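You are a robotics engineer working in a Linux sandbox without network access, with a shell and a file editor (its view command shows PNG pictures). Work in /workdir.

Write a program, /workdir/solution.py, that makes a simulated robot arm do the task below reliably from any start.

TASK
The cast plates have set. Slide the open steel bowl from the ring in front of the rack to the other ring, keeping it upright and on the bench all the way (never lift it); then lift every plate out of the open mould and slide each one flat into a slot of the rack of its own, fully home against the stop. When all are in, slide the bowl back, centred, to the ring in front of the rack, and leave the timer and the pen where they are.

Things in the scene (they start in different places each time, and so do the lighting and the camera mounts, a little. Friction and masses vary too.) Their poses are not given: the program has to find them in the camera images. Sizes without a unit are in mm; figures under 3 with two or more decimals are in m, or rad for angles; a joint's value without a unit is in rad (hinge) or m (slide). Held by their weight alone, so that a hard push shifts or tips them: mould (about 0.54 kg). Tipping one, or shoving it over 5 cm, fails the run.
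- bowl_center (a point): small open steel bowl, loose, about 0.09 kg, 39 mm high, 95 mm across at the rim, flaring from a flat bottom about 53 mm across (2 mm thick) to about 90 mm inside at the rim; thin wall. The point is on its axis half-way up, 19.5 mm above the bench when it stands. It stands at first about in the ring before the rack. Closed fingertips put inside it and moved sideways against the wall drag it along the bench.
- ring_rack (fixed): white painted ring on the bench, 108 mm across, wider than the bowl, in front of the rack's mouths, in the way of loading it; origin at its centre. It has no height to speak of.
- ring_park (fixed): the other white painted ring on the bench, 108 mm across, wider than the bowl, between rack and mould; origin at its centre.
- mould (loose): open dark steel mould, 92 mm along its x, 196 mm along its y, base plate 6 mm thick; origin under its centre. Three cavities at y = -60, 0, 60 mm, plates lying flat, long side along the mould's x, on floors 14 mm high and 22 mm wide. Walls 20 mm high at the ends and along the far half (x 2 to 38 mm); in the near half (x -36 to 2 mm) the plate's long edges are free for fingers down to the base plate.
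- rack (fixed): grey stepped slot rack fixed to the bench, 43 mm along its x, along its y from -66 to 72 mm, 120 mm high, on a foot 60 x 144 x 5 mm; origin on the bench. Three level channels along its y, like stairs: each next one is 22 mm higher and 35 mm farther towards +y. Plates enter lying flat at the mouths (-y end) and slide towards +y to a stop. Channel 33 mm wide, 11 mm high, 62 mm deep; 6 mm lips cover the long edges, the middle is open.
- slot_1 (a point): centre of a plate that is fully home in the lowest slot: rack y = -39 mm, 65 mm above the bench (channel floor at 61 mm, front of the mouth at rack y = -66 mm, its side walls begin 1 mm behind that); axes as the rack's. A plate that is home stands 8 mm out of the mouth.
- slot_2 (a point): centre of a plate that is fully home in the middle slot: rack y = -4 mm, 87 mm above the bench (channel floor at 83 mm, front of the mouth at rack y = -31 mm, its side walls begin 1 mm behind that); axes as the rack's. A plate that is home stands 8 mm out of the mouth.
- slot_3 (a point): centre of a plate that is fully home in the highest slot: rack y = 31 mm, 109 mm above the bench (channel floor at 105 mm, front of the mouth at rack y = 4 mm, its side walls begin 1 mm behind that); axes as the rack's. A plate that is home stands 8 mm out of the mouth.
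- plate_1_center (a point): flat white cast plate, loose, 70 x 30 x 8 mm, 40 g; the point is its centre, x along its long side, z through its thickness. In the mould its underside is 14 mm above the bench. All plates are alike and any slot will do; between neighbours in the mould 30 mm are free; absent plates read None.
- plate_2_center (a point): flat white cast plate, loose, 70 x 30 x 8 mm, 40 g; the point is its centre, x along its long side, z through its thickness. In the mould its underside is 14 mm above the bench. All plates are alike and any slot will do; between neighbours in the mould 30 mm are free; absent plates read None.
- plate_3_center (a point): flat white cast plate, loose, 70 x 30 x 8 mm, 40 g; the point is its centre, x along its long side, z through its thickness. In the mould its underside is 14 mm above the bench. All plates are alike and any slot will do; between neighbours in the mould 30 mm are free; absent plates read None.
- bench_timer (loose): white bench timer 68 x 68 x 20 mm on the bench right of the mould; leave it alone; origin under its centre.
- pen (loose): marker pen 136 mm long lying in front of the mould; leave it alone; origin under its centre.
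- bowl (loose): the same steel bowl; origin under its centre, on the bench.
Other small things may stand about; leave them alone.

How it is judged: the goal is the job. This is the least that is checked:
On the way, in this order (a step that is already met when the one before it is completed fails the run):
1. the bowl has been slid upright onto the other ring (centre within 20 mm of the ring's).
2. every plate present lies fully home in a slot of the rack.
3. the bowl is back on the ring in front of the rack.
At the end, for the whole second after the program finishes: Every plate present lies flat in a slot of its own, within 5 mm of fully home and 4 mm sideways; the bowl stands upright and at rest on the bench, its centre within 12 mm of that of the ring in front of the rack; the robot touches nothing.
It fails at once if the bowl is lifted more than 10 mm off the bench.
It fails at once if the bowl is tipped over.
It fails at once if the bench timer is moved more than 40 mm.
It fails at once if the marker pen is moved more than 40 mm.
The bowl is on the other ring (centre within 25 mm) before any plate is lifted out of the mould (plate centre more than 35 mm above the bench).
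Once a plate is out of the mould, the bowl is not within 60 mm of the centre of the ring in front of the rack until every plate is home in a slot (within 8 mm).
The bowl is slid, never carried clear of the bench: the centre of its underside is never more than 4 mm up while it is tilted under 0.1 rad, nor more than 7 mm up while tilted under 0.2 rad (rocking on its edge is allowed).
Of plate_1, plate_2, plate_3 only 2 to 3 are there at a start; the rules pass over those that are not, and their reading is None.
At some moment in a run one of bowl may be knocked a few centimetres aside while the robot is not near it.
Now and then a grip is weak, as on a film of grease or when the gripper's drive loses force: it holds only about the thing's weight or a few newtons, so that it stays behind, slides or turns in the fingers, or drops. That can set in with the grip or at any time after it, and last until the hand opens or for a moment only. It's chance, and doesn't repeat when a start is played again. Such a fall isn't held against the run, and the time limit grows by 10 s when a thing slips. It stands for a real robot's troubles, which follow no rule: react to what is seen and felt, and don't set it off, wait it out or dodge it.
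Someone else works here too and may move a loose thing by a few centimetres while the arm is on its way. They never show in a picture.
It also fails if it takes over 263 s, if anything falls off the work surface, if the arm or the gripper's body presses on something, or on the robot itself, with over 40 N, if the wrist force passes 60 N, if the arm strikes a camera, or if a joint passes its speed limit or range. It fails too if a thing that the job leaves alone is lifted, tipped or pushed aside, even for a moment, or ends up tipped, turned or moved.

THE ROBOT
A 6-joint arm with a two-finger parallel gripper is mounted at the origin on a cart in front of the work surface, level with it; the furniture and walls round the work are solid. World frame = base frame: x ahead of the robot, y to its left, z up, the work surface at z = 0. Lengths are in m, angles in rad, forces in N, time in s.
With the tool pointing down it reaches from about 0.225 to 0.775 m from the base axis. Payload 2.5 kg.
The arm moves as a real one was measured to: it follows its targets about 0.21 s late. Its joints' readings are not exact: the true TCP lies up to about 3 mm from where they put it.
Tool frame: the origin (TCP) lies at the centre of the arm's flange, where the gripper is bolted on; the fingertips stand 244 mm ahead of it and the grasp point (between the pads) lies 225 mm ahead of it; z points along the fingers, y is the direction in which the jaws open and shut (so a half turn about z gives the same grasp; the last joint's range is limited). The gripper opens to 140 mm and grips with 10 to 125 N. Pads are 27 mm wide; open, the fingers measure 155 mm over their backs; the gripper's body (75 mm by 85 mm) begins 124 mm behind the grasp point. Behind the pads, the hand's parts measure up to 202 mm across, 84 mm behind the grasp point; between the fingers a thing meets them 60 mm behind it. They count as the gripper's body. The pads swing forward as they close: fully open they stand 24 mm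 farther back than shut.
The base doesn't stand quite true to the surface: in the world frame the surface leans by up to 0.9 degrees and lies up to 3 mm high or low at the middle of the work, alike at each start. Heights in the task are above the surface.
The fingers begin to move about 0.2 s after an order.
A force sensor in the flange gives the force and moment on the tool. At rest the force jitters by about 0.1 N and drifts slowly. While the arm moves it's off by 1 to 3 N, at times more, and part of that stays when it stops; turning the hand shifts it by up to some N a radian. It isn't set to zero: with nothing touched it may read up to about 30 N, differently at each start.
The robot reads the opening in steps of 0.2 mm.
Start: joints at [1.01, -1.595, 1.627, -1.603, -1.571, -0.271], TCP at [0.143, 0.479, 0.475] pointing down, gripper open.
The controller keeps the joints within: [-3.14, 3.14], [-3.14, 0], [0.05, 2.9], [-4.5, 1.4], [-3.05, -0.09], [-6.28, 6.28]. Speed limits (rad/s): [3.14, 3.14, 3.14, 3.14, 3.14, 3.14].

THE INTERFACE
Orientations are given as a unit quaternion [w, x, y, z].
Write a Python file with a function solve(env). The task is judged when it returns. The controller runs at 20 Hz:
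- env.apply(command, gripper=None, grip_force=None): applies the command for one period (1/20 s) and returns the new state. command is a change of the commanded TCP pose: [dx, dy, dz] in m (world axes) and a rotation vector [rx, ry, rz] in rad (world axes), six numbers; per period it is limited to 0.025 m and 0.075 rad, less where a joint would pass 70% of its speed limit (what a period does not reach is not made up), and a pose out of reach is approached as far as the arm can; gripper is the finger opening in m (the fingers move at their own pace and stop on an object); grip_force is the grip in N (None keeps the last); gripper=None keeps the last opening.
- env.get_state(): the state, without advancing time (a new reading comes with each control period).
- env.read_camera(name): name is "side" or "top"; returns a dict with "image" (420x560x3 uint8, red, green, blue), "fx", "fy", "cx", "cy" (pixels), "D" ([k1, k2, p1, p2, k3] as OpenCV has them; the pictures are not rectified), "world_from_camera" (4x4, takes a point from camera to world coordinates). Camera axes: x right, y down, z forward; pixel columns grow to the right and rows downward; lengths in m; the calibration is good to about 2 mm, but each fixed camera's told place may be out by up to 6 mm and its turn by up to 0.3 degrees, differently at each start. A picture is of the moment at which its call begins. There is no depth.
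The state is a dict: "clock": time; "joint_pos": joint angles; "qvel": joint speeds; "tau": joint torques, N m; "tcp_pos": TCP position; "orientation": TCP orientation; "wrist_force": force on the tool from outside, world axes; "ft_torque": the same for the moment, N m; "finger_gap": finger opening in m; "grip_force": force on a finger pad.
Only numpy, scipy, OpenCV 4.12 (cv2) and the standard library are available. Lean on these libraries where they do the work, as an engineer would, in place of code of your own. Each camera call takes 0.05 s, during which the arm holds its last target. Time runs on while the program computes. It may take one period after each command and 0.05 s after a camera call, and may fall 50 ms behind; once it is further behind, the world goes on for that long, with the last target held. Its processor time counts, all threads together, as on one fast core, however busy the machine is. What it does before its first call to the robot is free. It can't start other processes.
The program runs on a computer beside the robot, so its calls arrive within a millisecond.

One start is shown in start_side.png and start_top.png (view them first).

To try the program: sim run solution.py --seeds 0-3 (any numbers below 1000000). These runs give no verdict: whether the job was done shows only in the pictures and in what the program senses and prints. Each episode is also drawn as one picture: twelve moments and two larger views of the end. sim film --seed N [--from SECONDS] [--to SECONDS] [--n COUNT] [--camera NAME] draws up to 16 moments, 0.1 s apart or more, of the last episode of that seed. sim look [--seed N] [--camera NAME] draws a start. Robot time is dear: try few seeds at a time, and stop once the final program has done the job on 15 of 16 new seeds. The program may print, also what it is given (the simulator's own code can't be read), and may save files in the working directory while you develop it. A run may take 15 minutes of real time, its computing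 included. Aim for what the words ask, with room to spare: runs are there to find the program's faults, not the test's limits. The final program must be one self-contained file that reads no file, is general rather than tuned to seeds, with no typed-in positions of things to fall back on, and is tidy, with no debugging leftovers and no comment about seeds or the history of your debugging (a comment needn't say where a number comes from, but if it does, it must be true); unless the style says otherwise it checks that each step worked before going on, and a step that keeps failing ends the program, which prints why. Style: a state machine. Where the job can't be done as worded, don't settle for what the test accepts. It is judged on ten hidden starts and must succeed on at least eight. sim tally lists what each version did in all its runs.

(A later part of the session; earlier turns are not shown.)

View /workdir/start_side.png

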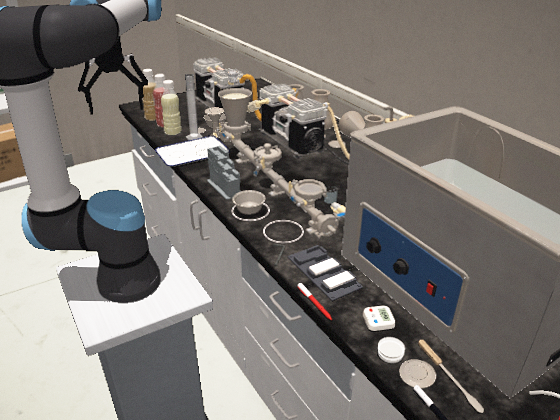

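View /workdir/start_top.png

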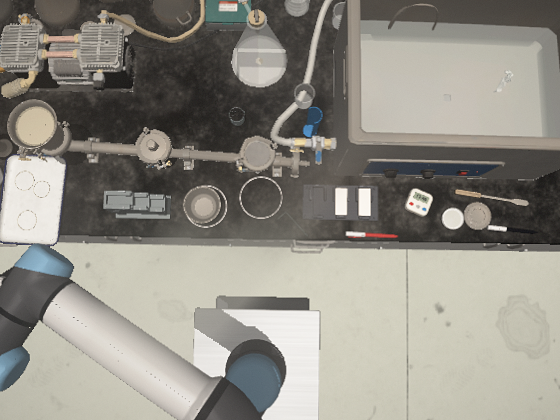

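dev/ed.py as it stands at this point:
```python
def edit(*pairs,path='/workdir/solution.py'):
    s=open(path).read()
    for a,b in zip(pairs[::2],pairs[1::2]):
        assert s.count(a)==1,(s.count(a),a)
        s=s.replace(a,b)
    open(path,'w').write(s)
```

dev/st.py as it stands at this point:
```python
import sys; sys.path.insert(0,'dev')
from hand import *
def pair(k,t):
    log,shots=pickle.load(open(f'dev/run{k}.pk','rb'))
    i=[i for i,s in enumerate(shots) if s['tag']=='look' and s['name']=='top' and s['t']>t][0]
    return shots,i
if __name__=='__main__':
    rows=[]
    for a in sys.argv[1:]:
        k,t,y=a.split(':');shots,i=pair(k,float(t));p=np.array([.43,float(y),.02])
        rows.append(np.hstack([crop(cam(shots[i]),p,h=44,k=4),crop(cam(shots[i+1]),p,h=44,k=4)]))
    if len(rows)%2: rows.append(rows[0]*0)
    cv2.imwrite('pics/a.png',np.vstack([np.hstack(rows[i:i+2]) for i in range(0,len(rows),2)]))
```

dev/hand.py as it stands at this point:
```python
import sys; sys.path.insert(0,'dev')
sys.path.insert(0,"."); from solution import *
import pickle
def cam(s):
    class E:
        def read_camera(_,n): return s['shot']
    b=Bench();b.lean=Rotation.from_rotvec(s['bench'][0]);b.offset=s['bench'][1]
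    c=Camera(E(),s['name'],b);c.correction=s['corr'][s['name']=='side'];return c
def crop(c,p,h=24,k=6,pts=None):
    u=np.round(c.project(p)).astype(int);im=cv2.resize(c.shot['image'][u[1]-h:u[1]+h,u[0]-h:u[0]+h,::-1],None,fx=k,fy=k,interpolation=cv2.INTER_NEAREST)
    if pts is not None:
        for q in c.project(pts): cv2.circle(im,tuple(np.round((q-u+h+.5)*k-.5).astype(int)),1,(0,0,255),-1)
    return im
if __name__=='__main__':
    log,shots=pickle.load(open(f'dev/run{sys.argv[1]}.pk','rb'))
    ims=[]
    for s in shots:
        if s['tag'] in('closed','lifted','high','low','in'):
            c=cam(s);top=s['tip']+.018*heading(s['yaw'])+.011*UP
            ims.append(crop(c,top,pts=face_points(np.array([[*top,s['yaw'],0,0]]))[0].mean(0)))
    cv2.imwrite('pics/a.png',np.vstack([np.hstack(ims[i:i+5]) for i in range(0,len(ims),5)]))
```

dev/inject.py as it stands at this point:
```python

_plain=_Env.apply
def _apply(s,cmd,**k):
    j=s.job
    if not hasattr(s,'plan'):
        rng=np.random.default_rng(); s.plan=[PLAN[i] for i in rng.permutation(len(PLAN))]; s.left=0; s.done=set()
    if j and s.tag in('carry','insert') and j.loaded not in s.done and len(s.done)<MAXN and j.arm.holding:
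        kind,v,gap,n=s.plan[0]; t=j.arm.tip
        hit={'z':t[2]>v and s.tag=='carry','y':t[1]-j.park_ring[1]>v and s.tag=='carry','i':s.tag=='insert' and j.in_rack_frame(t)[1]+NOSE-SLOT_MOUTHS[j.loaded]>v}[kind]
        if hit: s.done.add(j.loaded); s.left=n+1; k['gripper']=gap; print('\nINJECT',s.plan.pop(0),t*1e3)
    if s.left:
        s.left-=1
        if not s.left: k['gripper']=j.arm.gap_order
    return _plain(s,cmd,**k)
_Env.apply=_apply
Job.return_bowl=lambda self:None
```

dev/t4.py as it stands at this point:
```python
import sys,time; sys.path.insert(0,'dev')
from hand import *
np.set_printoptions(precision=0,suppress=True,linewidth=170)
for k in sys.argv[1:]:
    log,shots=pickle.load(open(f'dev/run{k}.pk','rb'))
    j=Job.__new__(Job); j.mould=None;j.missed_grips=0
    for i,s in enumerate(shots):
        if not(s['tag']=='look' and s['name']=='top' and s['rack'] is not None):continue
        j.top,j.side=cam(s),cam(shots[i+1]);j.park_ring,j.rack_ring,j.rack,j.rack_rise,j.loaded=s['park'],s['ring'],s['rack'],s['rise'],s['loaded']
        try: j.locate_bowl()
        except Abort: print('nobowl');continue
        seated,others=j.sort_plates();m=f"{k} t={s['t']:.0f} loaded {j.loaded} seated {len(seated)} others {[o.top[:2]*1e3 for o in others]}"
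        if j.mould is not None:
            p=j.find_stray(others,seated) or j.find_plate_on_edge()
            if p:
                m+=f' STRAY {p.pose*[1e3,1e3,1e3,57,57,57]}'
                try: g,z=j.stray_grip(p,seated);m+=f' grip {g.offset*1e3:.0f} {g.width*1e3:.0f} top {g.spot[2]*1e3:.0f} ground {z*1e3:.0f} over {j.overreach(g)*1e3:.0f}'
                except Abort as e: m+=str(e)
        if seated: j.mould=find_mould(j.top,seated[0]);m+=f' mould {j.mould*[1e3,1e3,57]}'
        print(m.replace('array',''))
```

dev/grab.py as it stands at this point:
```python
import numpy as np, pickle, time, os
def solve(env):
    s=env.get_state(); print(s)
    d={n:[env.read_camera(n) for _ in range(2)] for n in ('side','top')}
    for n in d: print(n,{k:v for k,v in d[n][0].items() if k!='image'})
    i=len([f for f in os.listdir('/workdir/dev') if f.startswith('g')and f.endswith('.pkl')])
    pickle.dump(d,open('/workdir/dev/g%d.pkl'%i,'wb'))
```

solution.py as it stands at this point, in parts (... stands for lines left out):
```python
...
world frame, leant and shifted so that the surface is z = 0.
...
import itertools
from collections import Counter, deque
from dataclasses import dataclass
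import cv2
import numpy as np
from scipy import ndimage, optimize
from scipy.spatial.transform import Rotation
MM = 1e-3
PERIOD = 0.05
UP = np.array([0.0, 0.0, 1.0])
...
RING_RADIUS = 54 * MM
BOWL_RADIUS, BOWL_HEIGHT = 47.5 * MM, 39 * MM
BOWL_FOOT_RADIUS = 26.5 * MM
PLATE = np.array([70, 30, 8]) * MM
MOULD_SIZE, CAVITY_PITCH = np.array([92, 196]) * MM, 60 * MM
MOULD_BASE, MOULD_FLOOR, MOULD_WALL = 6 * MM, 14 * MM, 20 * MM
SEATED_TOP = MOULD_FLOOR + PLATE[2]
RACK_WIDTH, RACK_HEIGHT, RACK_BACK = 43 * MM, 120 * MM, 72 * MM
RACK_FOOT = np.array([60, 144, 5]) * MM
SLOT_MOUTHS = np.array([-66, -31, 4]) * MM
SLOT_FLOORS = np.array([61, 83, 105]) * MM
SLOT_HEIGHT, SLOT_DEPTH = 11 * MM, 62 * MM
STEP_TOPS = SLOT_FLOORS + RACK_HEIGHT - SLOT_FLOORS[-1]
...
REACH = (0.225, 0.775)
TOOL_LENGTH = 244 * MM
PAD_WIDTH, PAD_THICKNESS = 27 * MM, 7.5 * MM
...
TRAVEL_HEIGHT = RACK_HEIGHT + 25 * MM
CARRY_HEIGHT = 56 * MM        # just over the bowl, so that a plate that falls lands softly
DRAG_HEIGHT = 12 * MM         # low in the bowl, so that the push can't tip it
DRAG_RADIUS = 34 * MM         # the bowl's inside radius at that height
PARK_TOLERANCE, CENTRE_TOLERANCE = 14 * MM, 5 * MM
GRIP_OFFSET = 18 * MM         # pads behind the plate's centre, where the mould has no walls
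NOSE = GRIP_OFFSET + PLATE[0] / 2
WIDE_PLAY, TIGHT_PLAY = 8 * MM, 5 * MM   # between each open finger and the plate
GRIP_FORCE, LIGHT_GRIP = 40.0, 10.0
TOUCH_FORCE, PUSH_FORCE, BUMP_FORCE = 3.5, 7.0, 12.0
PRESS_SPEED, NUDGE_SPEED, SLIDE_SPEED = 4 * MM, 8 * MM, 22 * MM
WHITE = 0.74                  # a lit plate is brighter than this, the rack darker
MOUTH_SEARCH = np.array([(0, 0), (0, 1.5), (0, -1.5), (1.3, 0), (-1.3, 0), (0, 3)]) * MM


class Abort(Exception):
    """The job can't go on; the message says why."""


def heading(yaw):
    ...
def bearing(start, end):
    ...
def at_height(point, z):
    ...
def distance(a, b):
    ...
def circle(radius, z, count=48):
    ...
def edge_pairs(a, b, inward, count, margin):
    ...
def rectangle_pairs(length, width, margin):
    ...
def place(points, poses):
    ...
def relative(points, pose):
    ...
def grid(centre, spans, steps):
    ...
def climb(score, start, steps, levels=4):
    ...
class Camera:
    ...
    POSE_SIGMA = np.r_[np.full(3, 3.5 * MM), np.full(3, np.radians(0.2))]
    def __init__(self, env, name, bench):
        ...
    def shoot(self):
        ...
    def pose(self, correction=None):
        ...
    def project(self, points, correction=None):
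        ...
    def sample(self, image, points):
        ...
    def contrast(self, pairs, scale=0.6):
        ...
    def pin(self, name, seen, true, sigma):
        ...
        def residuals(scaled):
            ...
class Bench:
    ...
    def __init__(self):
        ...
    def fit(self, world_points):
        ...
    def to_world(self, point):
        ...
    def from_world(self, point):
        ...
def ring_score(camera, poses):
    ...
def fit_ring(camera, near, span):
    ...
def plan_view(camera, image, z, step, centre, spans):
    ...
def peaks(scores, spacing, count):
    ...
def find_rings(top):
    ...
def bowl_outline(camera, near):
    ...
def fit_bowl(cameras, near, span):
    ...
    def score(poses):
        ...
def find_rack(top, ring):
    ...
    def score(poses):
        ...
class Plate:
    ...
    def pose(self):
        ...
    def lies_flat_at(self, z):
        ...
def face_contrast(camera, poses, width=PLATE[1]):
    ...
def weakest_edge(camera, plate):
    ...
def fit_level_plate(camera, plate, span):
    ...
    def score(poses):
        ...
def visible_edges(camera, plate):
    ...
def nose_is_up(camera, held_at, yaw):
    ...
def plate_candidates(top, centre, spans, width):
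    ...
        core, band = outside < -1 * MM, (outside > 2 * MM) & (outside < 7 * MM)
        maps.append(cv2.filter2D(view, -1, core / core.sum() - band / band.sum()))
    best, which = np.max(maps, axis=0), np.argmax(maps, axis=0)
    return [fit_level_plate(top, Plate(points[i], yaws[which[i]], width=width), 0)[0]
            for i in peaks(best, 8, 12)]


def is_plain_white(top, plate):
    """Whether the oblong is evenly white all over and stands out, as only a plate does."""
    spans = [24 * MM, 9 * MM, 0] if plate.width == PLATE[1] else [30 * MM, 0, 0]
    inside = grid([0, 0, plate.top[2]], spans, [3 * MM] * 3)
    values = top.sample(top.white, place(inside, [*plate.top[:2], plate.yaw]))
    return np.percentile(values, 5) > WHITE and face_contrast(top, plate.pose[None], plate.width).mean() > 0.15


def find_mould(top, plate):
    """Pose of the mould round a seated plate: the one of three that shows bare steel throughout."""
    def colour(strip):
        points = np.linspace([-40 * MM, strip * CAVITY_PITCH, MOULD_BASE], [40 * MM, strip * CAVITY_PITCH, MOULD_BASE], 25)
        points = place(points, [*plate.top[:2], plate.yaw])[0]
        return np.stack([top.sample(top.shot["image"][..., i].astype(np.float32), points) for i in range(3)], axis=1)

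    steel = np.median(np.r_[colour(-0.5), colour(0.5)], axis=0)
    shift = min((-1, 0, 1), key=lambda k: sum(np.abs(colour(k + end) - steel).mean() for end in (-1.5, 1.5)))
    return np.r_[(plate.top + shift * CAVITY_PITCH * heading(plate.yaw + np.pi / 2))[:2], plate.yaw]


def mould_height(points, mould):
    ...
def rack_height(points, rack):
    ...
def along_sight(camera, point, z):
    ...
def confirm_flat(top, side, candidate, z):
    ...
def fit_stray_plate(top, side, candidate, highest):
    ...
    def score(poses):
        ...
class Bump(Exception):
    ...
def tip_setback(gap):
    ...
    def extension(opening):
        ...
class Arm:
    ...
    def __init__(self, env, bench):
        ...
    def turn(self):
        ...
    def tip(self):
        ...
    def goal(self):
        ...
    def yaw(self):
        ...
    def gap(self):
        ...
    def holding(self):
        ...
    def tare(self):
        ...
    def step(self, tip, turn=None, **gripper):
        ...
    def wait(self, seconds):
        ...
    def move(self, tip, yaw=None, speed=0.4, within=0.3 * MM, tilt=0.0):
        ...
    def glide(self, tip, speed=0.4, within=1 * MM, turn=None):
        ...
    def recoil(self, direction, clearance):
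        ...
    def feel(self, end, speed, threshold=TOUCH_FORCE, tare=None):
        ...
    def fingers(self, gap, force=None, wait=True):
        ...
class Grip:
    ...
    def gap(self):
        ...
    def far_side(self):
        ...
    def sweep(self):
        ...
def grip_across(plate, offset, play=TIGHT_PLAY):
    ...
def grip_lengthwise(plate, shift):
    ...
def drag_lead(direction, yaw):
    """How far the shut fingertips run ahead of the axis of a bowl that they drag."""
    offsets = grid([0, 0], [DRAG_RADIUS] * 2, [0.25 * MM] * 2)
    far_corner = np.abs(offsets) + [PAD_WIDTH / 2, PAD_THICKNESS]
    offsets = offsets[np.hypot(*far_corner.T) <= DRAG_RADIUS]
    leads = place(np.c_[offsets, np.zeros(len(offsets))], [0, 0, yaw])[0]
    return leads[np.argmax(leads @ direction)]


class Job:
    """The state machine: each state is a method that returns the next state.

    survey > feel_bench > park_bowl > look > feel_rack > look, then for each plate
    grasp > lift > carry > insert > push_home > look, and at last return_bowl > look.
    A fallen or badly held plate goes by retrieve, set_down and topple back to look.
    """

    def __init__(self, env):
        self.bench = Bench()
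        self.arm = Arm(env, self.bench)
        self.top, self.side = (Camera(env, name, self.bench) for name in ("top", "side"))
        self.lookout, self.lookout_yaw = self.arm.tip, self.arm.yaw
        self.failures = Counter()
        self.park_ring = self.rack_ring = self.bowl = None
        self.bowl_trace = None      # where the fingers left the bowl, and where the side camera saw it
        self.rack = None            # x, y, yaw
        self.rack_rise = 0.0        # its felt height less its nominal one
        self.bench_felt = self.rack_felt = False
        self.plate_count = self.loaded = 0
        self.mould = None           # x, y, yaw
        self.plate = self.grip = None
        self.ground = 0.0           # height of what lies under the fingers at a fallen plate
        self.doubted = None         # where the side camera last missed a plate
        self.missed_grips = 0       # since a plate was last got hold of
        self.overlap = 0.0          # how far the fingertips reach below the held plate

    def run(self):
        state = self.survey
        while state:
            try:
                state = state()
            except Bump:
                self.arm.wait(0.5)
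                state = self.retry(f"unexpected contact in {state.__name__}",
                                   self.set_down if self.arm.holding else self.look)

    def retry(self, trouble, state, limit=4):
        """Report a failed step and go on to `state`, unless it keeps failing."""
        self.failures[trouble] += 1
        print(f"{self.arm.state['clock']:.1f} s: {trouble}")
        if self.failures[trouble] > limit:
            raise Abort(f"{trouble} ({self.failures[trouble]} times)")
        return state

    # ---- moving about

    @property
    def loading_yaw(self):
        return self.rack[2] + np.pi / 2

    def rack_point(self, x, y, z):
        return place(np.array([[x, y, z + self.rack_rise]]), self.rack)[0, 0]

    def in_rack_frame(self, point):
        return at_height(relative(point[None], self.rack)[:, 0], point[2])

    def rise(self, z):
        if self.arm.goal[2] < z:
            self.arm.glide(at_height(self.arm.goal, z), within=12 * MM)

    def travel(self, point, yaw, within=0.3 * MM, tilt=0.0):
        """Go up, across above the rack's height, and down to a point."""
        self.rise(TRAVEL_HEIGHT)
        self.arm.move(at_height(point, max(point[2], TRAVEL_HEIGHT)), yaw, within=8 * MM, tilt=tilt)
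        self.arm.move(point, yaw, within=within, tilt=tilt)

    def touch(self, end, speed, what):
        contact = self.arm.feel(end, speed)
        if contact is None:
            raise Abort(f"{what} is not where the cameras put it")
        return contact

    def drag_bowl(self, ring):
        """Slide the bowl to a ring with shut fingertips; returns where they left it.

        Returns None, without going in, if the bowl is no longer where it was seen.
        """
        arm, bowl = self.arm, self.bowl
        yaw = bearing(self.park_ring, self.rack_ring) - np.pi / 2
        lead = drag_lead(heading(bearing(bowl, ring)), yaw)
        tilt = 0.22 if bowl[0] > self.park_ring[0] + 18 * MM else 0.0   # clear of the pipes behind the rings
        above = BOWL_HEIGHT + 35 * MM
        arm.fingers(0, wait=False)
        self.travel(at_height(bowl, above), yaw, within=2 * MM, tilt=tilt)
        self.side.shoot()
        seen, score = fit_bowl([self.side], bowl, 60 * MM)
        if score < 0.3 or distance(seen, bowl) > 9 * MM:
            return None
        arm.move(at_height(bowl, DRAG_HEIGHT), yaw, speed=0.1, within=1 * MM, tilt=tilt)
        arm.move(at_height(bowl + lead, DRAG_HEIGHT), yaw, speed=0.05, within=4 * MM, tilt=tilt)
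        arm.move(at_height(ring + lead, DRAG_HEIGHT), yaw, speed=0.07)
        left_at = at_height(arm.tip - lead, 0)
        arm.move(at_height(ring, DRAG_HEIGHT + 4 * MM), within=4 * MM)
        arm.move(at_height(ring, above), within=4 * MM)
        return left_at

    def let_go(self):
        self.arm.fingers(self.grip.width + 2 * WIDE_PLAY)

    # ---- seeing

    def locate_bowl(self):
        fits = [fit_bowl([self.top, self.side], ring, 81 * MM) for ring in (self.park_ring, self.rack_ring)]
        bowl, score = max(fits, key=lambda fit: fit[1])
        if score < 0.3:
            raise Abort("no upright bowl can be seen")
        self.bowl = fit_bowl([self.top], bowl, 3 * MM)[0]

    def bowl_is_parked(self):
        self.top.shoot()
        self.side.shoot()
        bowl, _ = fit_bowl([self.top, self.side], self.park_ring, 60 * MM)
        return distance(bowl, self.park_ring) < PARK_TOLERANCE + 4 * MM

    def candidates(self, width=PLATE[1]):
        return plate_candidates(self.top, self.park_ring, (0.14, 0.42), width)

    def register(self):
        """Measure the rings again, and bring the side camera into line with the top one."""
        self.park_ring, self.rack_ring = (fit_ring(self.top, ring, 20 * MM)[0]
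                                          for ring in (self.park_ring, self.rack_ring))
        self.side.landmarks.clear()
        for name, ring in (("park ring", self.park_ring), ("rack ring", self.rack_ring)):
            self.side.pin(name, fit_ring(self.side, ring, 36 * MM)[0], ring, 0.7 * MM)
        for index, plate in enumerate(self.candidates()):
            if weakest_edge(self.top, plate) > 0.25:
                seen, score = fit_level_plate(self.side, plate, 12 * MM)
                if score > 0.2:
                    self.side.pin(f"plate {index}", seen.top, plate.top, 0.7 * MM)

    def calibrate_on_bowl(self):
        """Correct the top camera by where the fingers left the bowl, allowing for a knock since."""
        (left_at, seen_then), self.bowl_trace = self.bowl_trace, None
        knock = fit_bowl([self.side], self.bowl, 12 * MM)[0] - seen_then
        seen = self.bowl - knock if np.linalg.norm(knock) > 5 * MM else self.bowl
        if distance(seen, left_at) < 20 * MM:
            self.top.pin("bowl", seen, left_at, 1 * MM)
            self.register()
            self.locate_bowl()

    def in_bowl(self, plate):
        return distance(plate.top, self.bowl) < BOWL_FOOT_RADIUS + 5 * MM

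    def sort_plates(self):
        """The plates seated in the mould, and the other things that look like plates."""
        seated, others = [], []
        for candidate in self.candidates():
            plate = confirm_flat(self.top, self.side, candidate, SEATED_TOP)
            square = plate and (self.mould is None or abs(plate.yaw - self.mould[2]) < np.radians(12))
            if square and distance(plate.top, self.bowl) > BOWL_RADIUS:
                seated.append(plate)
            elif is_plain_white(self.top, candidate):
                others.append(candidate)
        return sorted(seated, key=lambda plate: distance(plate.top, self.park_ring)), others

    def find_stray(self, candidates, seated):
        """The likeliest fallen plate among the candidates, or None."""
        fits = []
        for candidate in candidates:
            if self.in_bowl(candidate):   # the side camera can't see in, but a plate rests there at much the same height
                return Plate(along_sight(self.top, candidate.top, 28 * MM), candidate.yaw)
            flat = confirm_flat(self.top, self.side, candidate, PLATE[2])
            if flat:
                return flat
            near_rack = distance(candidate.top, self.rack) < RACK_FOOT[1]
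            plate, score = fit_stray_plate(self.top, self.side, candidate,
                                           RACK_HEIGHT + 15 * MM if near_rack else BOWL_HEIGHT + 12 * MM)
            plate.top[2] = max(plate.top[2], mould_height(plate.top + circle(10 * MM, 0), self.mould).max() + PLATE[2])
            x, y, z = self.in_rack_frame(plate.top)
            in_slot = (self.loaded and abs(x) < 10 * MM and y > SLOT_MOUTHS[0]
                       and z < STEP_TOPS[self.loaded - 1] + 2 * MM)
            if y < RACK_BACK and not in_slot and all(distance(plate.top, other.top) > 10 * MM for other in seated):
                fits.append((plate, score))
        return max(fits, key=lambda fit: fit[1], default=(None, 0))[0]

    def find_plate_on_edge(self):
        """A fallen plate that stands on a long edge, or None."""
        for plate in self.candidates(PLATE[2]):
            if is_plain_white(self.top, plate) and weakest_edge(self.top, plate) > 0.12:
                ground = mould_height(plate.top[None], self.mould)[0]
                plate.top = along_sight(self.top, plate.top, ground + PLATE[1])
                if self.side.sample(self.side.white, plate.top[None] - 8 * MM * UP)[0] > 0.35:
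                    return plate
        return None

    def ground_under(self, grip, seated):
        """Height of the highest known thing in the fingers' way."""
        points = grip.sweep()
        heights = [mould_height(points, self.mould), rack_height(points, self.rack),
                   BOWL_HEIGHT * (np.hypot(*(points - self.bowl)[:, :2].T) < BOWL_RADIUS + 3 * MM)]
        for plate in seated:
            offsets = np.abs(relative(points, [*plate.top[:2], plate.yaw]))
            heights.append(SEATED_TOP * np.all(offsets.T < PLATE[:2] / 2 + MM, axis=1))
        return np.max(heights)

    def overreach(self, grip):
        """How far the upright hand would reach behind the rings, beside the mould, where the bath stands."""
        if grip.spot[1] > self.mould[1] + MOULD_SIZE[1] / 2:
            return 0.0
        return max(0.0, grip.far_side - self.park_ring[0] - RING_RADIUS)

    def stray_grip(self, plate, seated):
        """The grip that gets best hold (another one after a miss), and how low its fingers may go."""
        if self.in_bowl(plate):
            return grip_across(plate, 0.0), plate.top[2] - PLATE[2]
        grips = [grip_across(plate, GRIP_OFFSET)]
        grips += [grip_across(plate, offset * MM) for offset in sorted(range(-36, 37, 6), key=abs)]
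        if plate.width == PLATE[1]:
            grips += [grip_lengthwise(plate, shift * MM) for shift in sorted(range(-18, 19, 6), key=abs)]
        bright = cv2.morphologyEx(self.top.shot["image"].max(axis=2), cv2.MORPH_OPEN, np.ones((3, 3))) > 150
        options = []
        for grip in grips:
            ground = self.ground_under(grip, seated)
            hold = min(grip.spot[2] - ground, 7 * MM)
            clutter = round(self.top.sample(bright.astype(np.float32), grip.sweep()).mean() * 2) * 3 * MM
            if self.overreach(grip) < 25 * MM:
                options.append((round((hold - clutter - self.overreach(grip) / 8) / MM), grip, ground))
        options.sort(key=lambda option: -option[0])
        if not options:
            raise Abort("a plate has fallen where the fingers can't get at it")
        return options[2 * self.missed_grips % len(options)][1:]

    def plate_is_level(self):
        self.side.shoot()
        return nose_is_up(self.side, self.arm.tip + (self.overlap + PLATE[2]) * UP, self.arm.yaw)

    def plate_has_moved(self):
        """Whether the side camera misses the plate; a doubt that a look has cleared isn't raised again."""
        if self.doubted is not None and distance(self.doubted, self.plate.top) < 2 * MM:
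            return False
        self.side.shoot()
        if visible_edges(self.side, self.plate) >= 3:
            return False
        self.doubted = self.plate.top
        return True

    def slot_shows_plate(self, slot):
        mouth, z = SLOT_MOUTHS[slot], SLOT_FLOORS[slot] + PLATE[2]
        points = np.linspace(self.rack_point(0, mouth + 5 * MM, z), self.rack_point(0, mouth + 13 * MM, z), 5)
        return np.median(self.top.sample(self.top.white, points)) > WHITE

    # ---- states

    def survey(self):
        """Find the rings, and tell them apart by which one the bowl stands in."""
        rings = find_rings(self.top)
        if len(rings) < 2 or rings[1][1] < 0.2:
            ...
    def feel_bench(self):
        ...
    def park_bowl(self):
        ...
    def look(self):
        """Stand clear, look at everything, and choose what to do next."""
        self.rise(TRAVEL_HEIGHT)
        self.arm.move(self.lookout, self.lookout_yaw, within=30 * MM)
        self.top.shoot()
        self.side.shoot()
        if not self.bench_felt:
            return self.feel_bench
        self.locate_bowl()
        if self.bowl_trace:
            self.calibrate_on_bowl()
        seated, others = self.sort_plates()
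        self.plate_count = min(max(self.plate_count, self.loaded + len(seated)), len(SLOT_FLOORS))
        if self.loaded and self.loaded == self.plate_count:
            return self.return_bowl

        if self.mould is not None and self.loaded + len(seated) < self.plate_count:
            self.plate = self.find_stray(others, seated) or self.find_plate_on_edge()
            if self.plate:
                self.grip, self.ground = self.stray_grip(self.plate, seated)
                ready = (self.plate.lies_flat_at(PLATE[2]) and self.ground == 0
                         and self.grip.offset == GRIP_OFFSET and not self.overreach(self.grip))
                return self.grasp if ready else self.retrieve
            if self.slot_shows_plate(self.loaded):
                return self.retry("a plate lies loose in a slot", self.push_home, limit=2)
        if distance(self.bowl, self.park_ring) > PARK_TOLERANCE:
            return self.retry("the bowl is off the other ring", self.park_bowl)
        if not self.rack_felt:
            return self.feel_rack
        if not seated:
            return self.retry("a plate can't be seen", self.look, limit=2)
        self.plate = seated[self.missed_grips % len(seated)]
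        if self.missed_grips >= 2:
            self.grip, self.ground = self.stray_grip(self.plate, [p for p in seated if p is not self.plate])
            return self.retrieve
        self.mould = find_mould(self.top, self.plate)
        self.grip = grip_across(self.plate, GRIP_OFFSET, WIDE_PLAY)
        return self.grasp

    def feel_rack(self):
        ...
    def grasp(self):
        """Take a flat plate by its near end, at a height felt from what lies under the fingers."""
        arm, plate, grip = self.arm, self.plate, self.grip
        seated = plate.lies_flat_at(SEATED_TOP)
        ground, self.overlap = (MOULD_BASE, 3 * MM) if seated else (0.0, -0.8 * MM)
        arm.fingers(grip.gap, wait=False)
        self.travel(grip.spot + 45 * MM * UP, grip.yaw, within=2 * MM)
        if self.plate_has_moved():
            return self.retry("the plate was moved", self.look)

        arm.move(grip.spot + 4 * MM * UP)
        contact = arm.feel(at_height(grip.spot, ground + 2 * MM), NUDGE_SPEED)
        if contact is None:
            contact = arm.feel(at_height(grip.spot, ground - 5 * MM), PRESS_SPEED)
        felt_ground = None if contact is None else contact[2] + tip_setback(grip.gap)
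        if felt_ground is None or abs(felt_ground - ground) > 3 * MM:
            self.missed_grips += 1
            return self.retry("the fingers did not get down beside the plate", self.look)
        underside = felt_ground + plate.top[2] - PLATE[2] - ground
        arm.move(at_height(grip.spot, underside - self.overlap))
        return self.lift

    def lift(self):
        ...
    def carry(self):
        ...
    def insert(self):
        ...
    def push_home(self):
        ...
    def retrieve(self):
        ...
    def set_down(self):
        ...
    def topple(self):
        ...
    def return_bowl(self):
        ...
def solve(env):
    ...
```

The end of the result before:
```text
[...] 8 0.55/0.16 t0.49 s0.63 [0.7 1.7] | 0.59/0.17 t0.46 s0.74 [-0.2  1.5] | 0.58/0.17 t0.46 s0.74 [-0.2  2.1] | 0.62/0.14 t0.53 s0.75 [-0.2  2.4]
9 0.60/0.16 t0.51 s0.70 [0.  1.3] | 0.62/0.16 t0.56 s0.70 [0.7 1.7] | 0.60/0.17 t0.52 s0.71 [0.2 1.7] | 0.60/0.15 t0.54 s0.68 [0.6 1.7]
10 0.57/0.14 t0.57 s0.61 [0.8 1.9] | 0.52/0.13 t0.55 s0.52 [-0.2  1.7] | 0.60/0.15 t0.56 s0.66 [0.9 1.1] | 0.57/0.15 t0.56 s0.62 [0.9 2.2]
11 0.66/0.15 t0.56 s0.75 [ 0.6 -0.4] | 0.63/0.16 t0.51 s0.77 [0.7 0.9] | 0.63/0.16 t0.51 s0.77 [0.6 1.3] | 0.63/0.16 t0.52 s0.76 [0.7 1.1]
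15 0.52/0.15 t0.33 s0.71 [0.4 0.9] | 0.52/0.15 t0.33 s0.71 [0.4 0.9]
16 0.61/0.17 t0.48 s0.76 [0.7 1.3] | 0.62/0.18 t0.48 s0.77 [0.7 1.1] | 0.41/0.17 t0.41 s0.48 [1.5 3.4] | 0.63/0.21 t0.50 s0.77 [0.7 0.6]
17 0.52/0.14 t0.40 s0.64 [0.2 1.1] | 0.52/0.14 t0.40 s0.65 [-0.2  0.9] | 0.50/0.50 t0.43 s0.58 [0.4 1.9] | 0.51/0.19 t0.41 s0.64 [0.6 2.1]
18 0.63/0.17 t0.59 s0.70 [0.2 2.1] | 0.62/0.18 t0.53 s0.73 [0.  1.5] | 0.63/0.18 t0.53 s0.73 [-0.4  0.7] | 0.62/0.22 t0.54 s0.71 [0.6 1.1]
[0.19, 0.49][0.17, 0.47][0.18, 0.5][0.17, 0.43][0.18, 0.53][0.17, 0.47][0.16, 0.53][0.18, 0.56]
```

```bash
cd /workdir; python3 - <<'E'
import sys; sys.path.insert(0,'dev')
from ed import edit
edit('''        return plate_candidates(self.top, self.park_ring, (0.14, 0.42), width)''',
'''        """Plate-like things on the strip of bench that the rings lie on."""
        plates = plate_candidates(self.top, self.park_ring, (0.14, 0.42), width)
        return [plate for plate in plates if abs(plate.top[0] - self.park_ring[0]) < 0.1]''')
edit("s.plan=[PLAN[i] for i in rng.permutation(len(PLAN))]","s.plan=[PLAN[i] for i in rng.permutation(len(PLAN))] if MIX else list(PLAN)",path='dev/inject.py')
E
(cat solution.py dev/wrap.py dev/inject.py; echo "MIX=0;MAXN=2;PLAN=[('y',-.125,.031,5),('i',-.004,.031,5)]") > dev/d1.py
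(cat solution.py dev/wrap.py dev/inject.py; echo "MIX=1;MAXN=3;PLAN=[('z',.03,.0297,8),('y',-.1,.0297,5),('z',.045,.031,5),('i',-.04,.0297,4),('i',-.008,.0298,3),('i',.004,.031,6),('i',-.025,.031,5)]") > dev/d2.py; sim run dev/d1.py --seeds 13; sim run dev/d2.py --seeds 11,14,15
```

```text
seed 13: ran (94.53 s, 3.28 s of it while the program computed)
  peaks (forces smoothed over 0.04 s; joint_speed as a share of its limit): {'wrist_N': 12.02, 'joint_speed': 0.4}; upsets: ['bowl knocked at 63.2 s']
  printed:
    [0 survey] [0 feel_bench] [12 park_bowl] [23 look] pin ('bowl', array([-2.83,  0.24,  0.  ])) | [26 feel_rack] pin ('rack', array([-1.67, -0.97,  0.  ])) | [46 look] [49 grasp] feel [ 419.24 -164.73    4.49] | [58 lift] [59 carry] 
    INJECT ('y', -0.125, 0.031, 5) [ 419.12 -130.85   55.99]
    62.9 s: the plate was dropped
    [63 look] 65.3 s: the bowl is off the other ring
    [65 park_bowl] 69.1 s: the bowl was moved
    [69 look] 72.2 s: the bowl is off the other ring
    [72 park_bowl] 76.0 s: the bowl was moved
    [76 look] 79.1 s: the bowl is off the other ring
    [79 park_bowl] 82.9 s: the bowl was moved
    [83 look] 85.9 s: the bowl is off the other ring
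    [86 park_bowl] 89.7 s: the bowl was moved
    [90 look] 92.8 s: the bowl is off the other ring
    stopped the bowl is off the other ring (5 times)
    lean [ 0.75 -0.15  0.  ] [0.   0.   0.64] top [-0.3   0.01 -0.25 -0.08  0.37  0.44] side [ 0.49  0.51  0.17 -0.34 -0.52 -0.14]
    saved 19
seed 13 drawn, picture: /workdir/pics/film_29_13.png
1 run
seed 11: ran (139.91 s, 3.81 s of it while the program computed)
  peaks (forces smoothed over 0.04 s; joint_speed as a share of its limit): {'wrist_N': 15.07, 'joint_speed': 0.44}; upsets: ['bowl knocked at 28.3 s']
  printed:
    [0 survey] [0 feel_bench] [12 park_bowl] [22 look] pin ('bowl', array([7.94, 2.14, 0.  ])) | [25 feel_rack] pin ('rack', array([1.37, 0.41, 0.13])) | [46 look] 48.1 s: the bowl is off the other ring
    [48 park_bowl] [56 look] [59 grasp] feel [ 398.66 -145.45    4.47] | [68 lift] [70 carry] [73 insert] 
    INJECT ('i', 0.004, 0.031, 6) [405.58 194.6   59.59]
    78.7 s: the plate was dropped
    [79 look] [81 grasp] feel [ 399.25 -205.36    4.42] | [91 lift] [92 carry] [96 insert] [101 push_home] feel [  0.16 -87.43  60.12] | [106 look] [108 grasp] feel [ 399.74 -265.23    4.39] | [118 lift] [120 carry] 
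    INJECT ('y', -0.1, 0.0297, 5) [401.5  -88.65  56.03]
    [124 insert] [130 push_home] feel [  0.15 -52.36  82.14] | [135 look] 136.8 s: a plate can't be seen
    [137 look] 137.4 s: a plate can't be seen
    [137 look] 138.0 s: a plate can't be seen
    stopped a plate can't be seen (3 times)
    lean [ 0.73 -0.22  0.  ] [0.   0.   0.06] top [ 0.78  0.21  0.22  0.35 -1.03 -0.31] side [-0.2   0.94 -0.85 -0.57  0.6  -0.75]
    saved 20
seed 14: ran (180.16 s, 3.26 s of it while the program computed)
  peaks (forces smoothed over 0.04 s; joint_speed as a share of its limit): {'wrist_N': 12.36, 'joint_speed': 0.44}; upsets: ['bowl knocked at 23.2 s']
  printed:
    [0 survey] [0 feel_bench] [12 park_bowl] [22 look] pin ('bowl', array([ 2.44, -3.75,  0.  ])) | 24.6 s: the bowl is off the other ring
    [25 park_bowl] [33 look] [36 feel_rack] pin ('rack', array([ 1.6 , -1.  , -0.14])) | [57 look] [59 grasp] feel [ 403.02 -160.31    4.53] | [68 lift] [70 carry] [73 insert] 
    INJECT ('i', 0.004, 0.031, 6) [426.17 187.48  59.29]
    79.0 s: the plate was dropped
    [79 look] find_stray [421.36 194.87   8.   102.     0.     0.  ] | stray_grip (18, 30, 0, 0) | [81 grasp] feel [425.19 177.24  -1.09] | [88 lift] [90 carry] [91 insert] [97 push_home] feel [  0.13 -87.41  59.87] | [102 look] [104 grasp] feel [ 405.99 -220.1     4.51] | [114 lift] [116 carry] 119.1 s: the plate is not held firmly and level
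    [119 set_down] [124 look] find_stray [430.84 163.04   8.    95.01   0.     0.  ] | stray_grip (18, 30, 0, 0) | [126 grasp] feel [432.56 145.09  -1.01] | [133 lift] [135 carry] [136 insert] 
    INJECT ('i', -0.008, 0.0298, 3) [424.27 210.44  85.09]
    [142 push_home] feel [  0.09 -52.36  81.81] | [147 look] [149 grasp] feel [ 408.9  -279.54    4.53] | [159 lift] [161 carry] 
    INJECT ('y', -0.1, 0.0297, 5) [420.22 -94.58  56.  ]
    [165 insert] [172 push_home] feel [  0.18 -17.23 103.84] | [177 look] done 178.4583
    lean [ 0.78 -0.26  0.  ] [-0.  -0.  -0.2] top [ 0.34 -0.38 -0.17 -0.45 -0.32 -0.48] side [ 0.52  1.14  0.31 -0.09 -0.57 -0.14]
    saved 22
seed 15: ran (134.62 s, 2.72 s of it while the program computed)
  peaks (forces smoothed over 0.04 s; joint_speed as a share of its limit): {'wrist_N': 13.23, 'joint_speed': 0.45}; upsets: ['bowl knocked at 29.6 s']
  printed:
    [0 survey] [0 feel_bench] [12 park_bowl] [22 look] pin ('bowl', array([ 1.47, -1.48,  0.  ])) | [25 feel_rack] pin ('rack', array([ 0.19, -0.23, -0.09])) | [46 look] 48.1 s: the bowl is off the other ring
    [48 park_bowl] [57 look] [60 grasp] feel [ 397.65 -198.06    4.47] | [69 lift] [71 carry] [74 insert] 
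    INJECT ('i', -0.04, 0.0297, 4) [415.04 169.1   59.24]
    [80 push_home] feel [  0.11 -87.38  59.91] | [85 look] [87 grasp] feel [ 394.52 -257.91    4.48] | [97 lift] [98 carry] 
    INJECT ('z', 0.045, 0.031, 5) [ 394.63 -258.02   45.47]
    102.1 s: the plate was dropped
    [102 look] [104 grasp] feel [ 394.23 -259.04    4.46] | [114 lift] [116 carry] [120 insert] [126 push_home] feel [  0.15 -52.26  81.9 ] | [131 look] done 132.8667
    lean [ 0.76 -0.22  0.  ] [0.   0.   0.15] top [ 0.15 -0.14 -0.03 -0.19 -0.19 -0.09] side [ 0.61  0.53  0.44 -0.2  -0.59  0.25]
    saved 21
seed 11 drawn, picture: /workdir/pics/film_32_11.png
seed 14 drawn, picture: /workdir/pics/film_32_14.png
seed 15 drawn, picture: /workdir/pics/film_32_15.png
3 run
```

```bash
cd /workdir; python3 dev/st.py 19:63:-0.02 19:76:-0.02 20:79:0.22 20:135:0.22; cp pics/a.png pics/b.png; python3 - <<'E'
import sys; sys.path.insert(0,'dev')
from hand import *
ims=[]
log,shots=pickle.load(open(f'dev/run22.pk','rb'))
for s in shots:
    if s['tag']=='carry':
        top=s['tip']+.018*heading(s['yaw'])+(.008+s['overlap'])*UP
        ims.append(crop(cam(s),top,pts=place(rectangle_pairs(.07,.03,0)[0],[0,0,s['yaw']])[0]+top))
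print([round(s['grip_force']) for t,s in log if 114<s['clock']<119.2])
b=cv2.imread('pics/b.png');a=np.hstack(ims[:5]);cv2.imwrite('pics/a.png',np.vstack([b,a[:,:b.shape[1]]]))
E
```

View /workdir/pics/a.png

```text
[0, 0, 0, 0, 0, 0, 0, 0, 0, 40, 40, 40, 40, 40, 40, 40, 40, 40, 40, 40, 40, 40, 40, 40, 40, 40, 40, 40, 40, 40, 40, 40, 40, 40, 40, 40, 40, 40, 40, 40, 41, 41, 8, 42, 46, 46, 46, 46, 46, 46, 46, 46, 46, 46, 46, 46, 46, 46, 46, 46, 46, 46, 46, 46, 46, 46, 47, 47, 47, 47, 47, 47, 47, 47, 47, 47, 47, 47, 47, 47, 47, 47, 47, 47, 47, 47, 47, 47, 47, 47, 47, 47, 47, 47, 47, 47, 47, 47, 47, 47]
```

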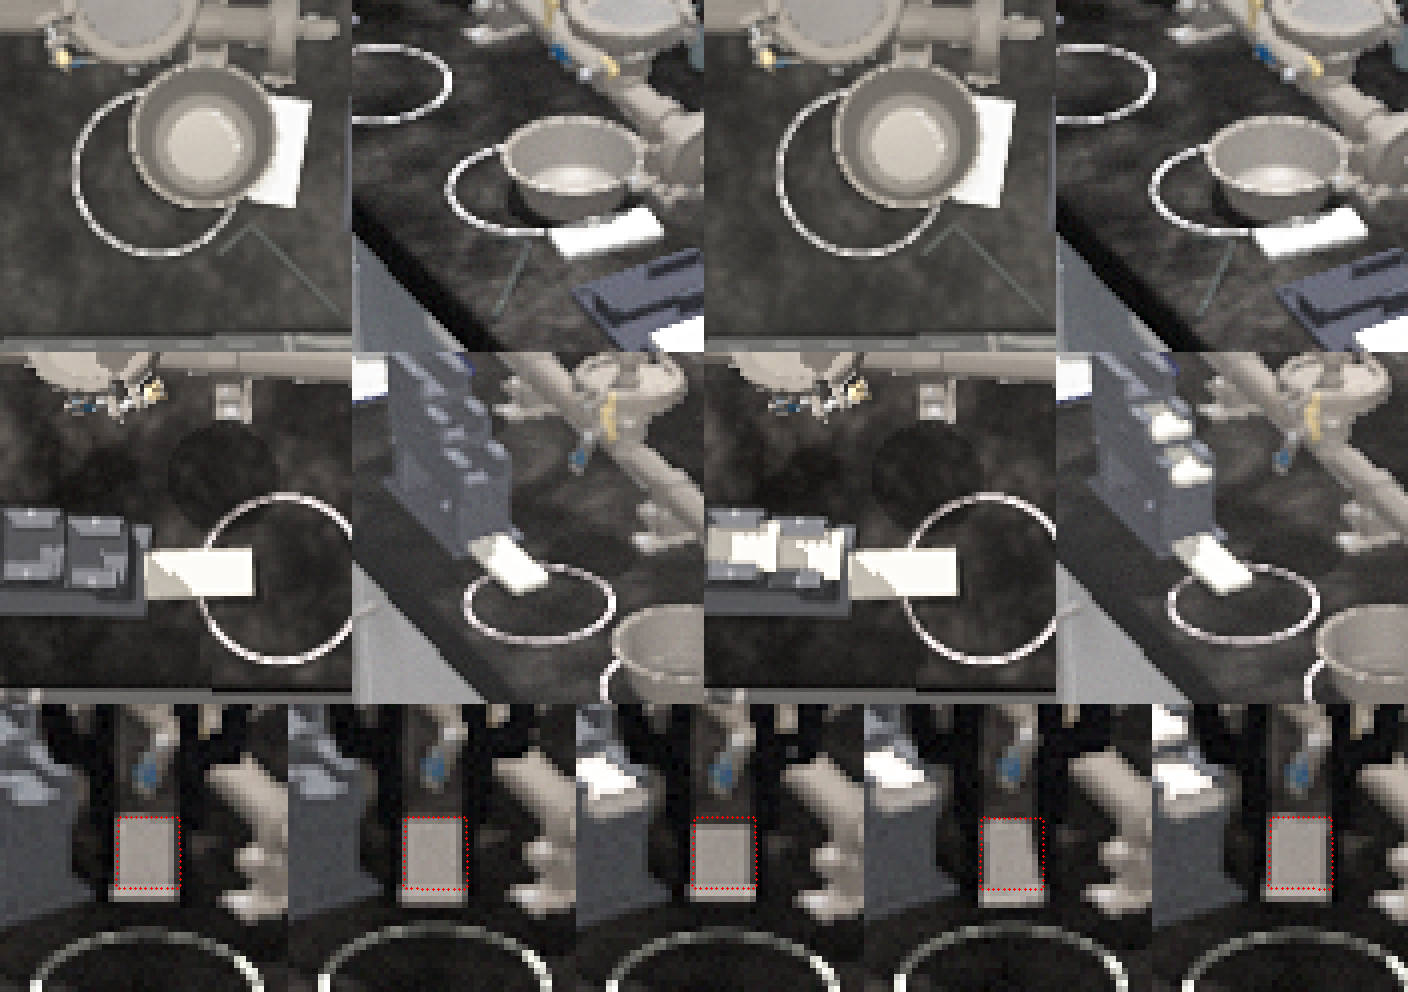

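```bash
cd /workdir; python3 - <<'E'
import sys; sys.path.insert(0,'dev')
from ed import edit
def between(a,b,new):
    s=open('solution.py').read(); i=s.index(a); j=s.index(b,i); open('solution.py','w').write(s[:i]+new+s[j:])
between('    def plate_has_moved','    # ---- states','''    def has_moved(self, point, still_there):
        """Ask the side camera, last thing; a doubt that a full look has cleared isn't raised again."""
        if self.doubted is not None and distance(self.doubted, point) < 2 * MM:
            return False
        self.side.shoot()
        if still_there():
            return False
        self.doubted = point
        return True

''')
between('def is_plain_white','def find_mould','''def looks_like_plate(top, plate):
    """Whether the oblong is white all over or, in shadow, pale with four clear edges."""
    spans = [24 * MM, 9 * MM, 0] if plate.width == PLATE[1] else [30 * MM, 0, 0]
    inside = grid([0, 0, plate.top[2]], spans, [3 * MM] * 3)
    darkest = np.percentile(top.sample(top.white, place(inside, [*plate.top[:2], plate.yaw])), 5)
    if darkest > WHITE:
        return face_contrast(top, plate.pose[None], plate.width).mean() > 0.15
    return darkest > WHITE / 2 and weakest_edge(top, plate) > 0.16


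def bowl_is_at(camera, point):
    """Whether the bowl shows at this point about as well as anywhere near it."""
    here, best = (fit_bowl([camera], point, span)[1] for span in (3 * MM, 60 * MM))
    seen = fit_bowl([camera], point, 3 * MM)[0]
    return distance(seen, point) < 9 * MM and here > best - 0.1


''')
edit('''    here, best = (fit_bowl([camera], point, span)[1] for span in (3 * MM, 60 * MM))
    seen = fit_bowl([camera], point, 3 * MM)[0]
    return distance(seen, point) < 9 * MM and here > best - 0.1
''','''    seen, score = fit_bowl([camera], point, 3 * MM)
    return distance(seen, point) < 9 * MM and score > fit_bowl([camera], point, 60 * MM)[1] - 0.1
''',
'elif is_plain_white(','elif looks_like_plate(','if is_plain_white(','if looks_like_plate(',
'if self.plate_has_moved():','if self.has_moved(plate.top, lambda: visible_edges(self.side, plate) >= 3):',
'''        self.side.shoot()
        seen, score = fit_bowl([self.side], bowl, 60 * MM)
        if score < 0.3 or distance(seen, bowl) > 9 * MM:
''','''        if self.has_moved(bowl, lambda: bowl_is_at(self.side, bowl)):
''',
'last missed a plate','last missed a thing',
'''            in_slot = (self.loaded and abs(x) < 10 * MM and y > SLOT_MOUTHS[0]
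                       and z < STEP_TOPS[self.loaded - 1] + 2 * MM)
            if y < RACK_BACK and not in_slot and all(''','''            in_slot = (abs(x) < 10 * MM and y > SLOT_MOUTHS[0] - 20 * MM
                       and SLOT_FLOORS[0] < z < STEP_TOPS[self.loaded] + 2 * MM)
            clear_of_rack = y < RACK_BACK and not in_slot and z > rack_height(plate.top[None], self.rack)[0]
            if clear_of_rack and all(''',
'''            if self.slot_shows_plate(self.loaded):
                return self.retry("a plate lies loose in a slot", self.push_home, limit=2)
''','''            if parked:
                return self.retry("a plate is lost, unless it is in the slot", self.push_home, limit=2)
''',
'''        if distance(self.bowl, self.park_ring) > PARK_TOLERANCE:
''','''        if not parked:
''',
'''        if self.mould is not None and self.loaded + len(seated) <''','''        parked = distance(self.bowl, self.park_ring) < PARK_TOLERANCE
        if self.mould is not None and self.loaded + len(seated) <''',
'"a plate can\'t be seen"','"no plate can be seen in the mould"',
'(0, 0), (0, 1.5), (0, -1.5), (1.3, 0), (-1.3, 0), (0, 3)','(0, 0), (0, 1.5), (0, 3), (0, -1.3), (1.3, 0), (-1.3, 0)')
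edit("        if j.mould is not None:\n","        if j.mould is not None and j.loaded<3:\n",path='dev/t4.py')
E
python3 dev/t4.py 2 3 4 6 7 8 9 10 11 12 13 14 16 17 18 19 20 21 22| grep -E "STRAY|nobowl|others \[\(" | awk '!s[$1 $12 $13 $14]++' | cut -c1-150
python3 - <<'E'
import sys; sys.path.insert(0,'/workdir/dev')
from hand import *
for k in (6,11,16,18,19,20,22):
    log,shots=pickle.load(open(f'dev/run{k}.pk','rb'))
    print(k,[(bool(bowl_is_at(cam(s),s['bowl'])),round(distance(fit_bowl([cam(s)],s['bowl'],.06)[0],s['bowl'])*1e3),round(fit_bowl([cam(s)],s['bowl'],.003)[1],2)) for s in shots if s['tag']in('park_bowl','return_bowl') and distance(s['tip'],s['bowl'])<.01])
E
```

```text
4 t=87 loaded 1 seated 2 others [([415., 268.])] mould [ 423. -214.    3.]
4 t=147 loaded 3 seated 0 others [([421., 352.])]
10 t=60 loaded 0 seated 3 others [] STRAY [450. 362.  30.  94.   0.   0.] grip -30 8 top 30 ground 0 over 0 mould [ 436. -205.    3.]
11 t=72 loaded 0 seated 1 others [([428., 123.])] STRAY [430. 124.   8.  23.   0.   0.] grip 18 30 top 8 ground 0 over 0 mould [ 432. -206.   -3.]
11 t=115 loaded 1 seated 0 others [([439.,  -6.])] STRAY [438.  -7.  28.  73.   0.   0.] grip 0 30 top 28 ground 20 over 0
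11 t=132 loaded 1 seated 0 others [([429., 160.])] STRAY [432. 162.   8.  91.   0.   0.] grip 18 30 top 8 ground 0 over 0
12 t=94 loaded 0 seated 2 others [([423.,  -7.])] STRAY [422.  -8.  28.  63.   0.   0.] grip 0 30 top 28 ground 20 over 0 mould [ 423. -214.    3.]
13 t=66 loaded 0 seated 2 others [([423., 166.])] STRAY [425. 168.   8.  46.   0.   0.] grip 18 30 top 8 ground 0 over 0 mould [ 435. -226.    6.]
13 t=108 loaded 1 seated 1 others [([450., -87.])] STRAY [452. -88.   8.  34.   0.   0.] grip 0 30 top 8 ground 0 over 0 mould [ 435. -226.    6.]
13 t=139 loaded 1 seated 1 others [([419., 164.])] STRAY [421. 166.   8.  85.   0.   0.] grip 18 30 top 8 ground 0 over 0 mould [ 435. -226.    6.]
13 t=183 loaded 2 seated 0 others [([ 423., -273.])] STRAY [ 423. -274.   22.  -44.   -7.    6.] grip -18 30 top 24 ground 20 over 14
13 t=206 loaded 2 seated 0 others [([ 423., -273.])] STRAY [ 423. -273.   22.  -44.   -7.   -4.] grip -18 30 top 24 ground 20 over 14
13 t=218 loaded 2 seated 0 others [([ 434., -266.])] STRAY [ 434. -266.   28.  -49.  -10.    4.] grip 6 30 top 27 ground 20 over 11
13 t=231 loaded 2 seated 0 others [([ 441., -258.])] STRAY [ 441. -258.   28.  113.    9.   -6.] grip -12 30 top 26 ground 20 over 25
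14 t=58 loaded 0 seated 3 others [] STRAY [450. 362.  30.  94.   0.   0.] grip -30 8 top 30 ground 0 over 0 mould [ 436. -205.    3.]
14 t=122 loaded 1 seated 1 others [([439., -64.])] STRAY [442. -65.   8.   8.   0.   0.] grip 0 70 top 8 ground 0 over 0 mould [ 436. -205.    3.]
14 t=144 loaded 1 seated 1 others [([431., 156.])] STRAY [434. 158.   8.  94.   0.   0.] grip 18 30 top 8 ground 0 over 0 mould [ 436. -205.    3.]
nobowl
16 t=76 loaded 0 seated 1 others [([454., -84.])] STRAY [457. -84.   8.  -1.   0.   0.] grip 18 30 top 8 ground 0 over 0 mould [ 432. -226.   -4.]
16 t=122 loaded 1 seated 0 others [] STRAY [369. 255.  30. -40.   0.   0.] grip 18 8 top 30 ground 0 over 0
17 t=117 loaded 1 seated 0 others [([433.,   4.])] STRAY [432.   4.  28.  81.   0.   0.] grip 0 30 top 28 ground 20 over 0
17 t=133 loaded 1 seated 0 others [([417., 153.])] STRAY [420. 155.   8.  91.   0.   0.] grip 18 30 top 8 ground 0 over 0
17 t=184 loaded 1 seated 0 others [([416., 153.])] STRAY [418. 155.   8.  90.   0.   0.] grip 18 30 top 8 ground 0 over 0
18 t=113 loaded 1 seated 1 others [([427., -85.])] STRAY [430. -86.   8.  76.   0.   0.] grip 0 30 top 8 ground 0 over 0 mould [ 424. -223.    5.]
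18 t=130 loaded 1 seated 1 others [([409., 186.])] STRAY [411. 188.   8.  90.   0.   0.] grip 18 30 top 8 ground 0 over 0 mould [ 424. -223.    5.]
18 t=142 loaded 1 seated 1 others [([409., 186.])] STRAY [411. 188.   8.  91.   0.   0.] grip 18 30 top 8 ground 0 over 0 mould [ 424. -223.    5.]
18 t=180 loaded 1 seated 1 others [([409., 186.])] STRAY [411. 188.   8.  92.   0.   0.] grip 18 30 top 8 ground 0 over 0 mould [ 424. -223.    5.]
18 t=196 loaded 1 seated 1 others [([409., 187.])] STRAY [412. 189.   8.  89.   0.   0.] grip 18 30 top 8 ground 0 over 0 mould [ 424. -223.    5.]
20 t=81 loaded 0 seated 2 others [([402., 205.])] STRAY [404. 207.   8.  94.  -7. -11.] grip 0 30 top 8 ground 0 over 0 mould [ 417. -205.    1.]
20 t=108 loaded 1 seated 1 others [([402., 205.])] STRAY [404. 207.   8.  93.  -7. -11.] grip 0 30 top 8 ground 0 over 0 mould [ 417. -205.    1.]
22 t=81 loaded 0 seated 2 others [([419., 193.])] STRAY [421. 195.   8. 101.   0.   0.] grip 18 30 top 8 ground 0 over 0 mould [ 424. -219.    2.]
22 t=126 loaded 1 seated 1 others [([428., 161.])] STRAY [431. 163.   8.  95.   0.   0.] grip 18 30 top 8 ground 0 over 0 mould [ 424. -219.    3.]
22 t=149 loaded 2 seated 1 others [([429., 273.])] mould [ 424. -219.    3.]
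22 t=178 loaded 3 seated 0 others [([429., 273.])]
6 [(False, 56, 0.03), (True, 1, 0.52), (True, 1, 0.62)]
11 [(False, 41, 0.07), (True, 1, 0.66)]
16 [(True, 1, 0.58), (True, 4, 0.34)]
18 [(False, 37, 0.12), (True, 2, 0.62)]
19 [(True, 2, 0.6), (True, 40, 0.31), (True, 40, 0.31), (True, 40, 0.31), (True, 40, 0.31)]
20 [(True, 1, 0.74), (True, 2, 0.71)]
22 [(True, 1, 0.56), (True, 1, 0.64)]
```

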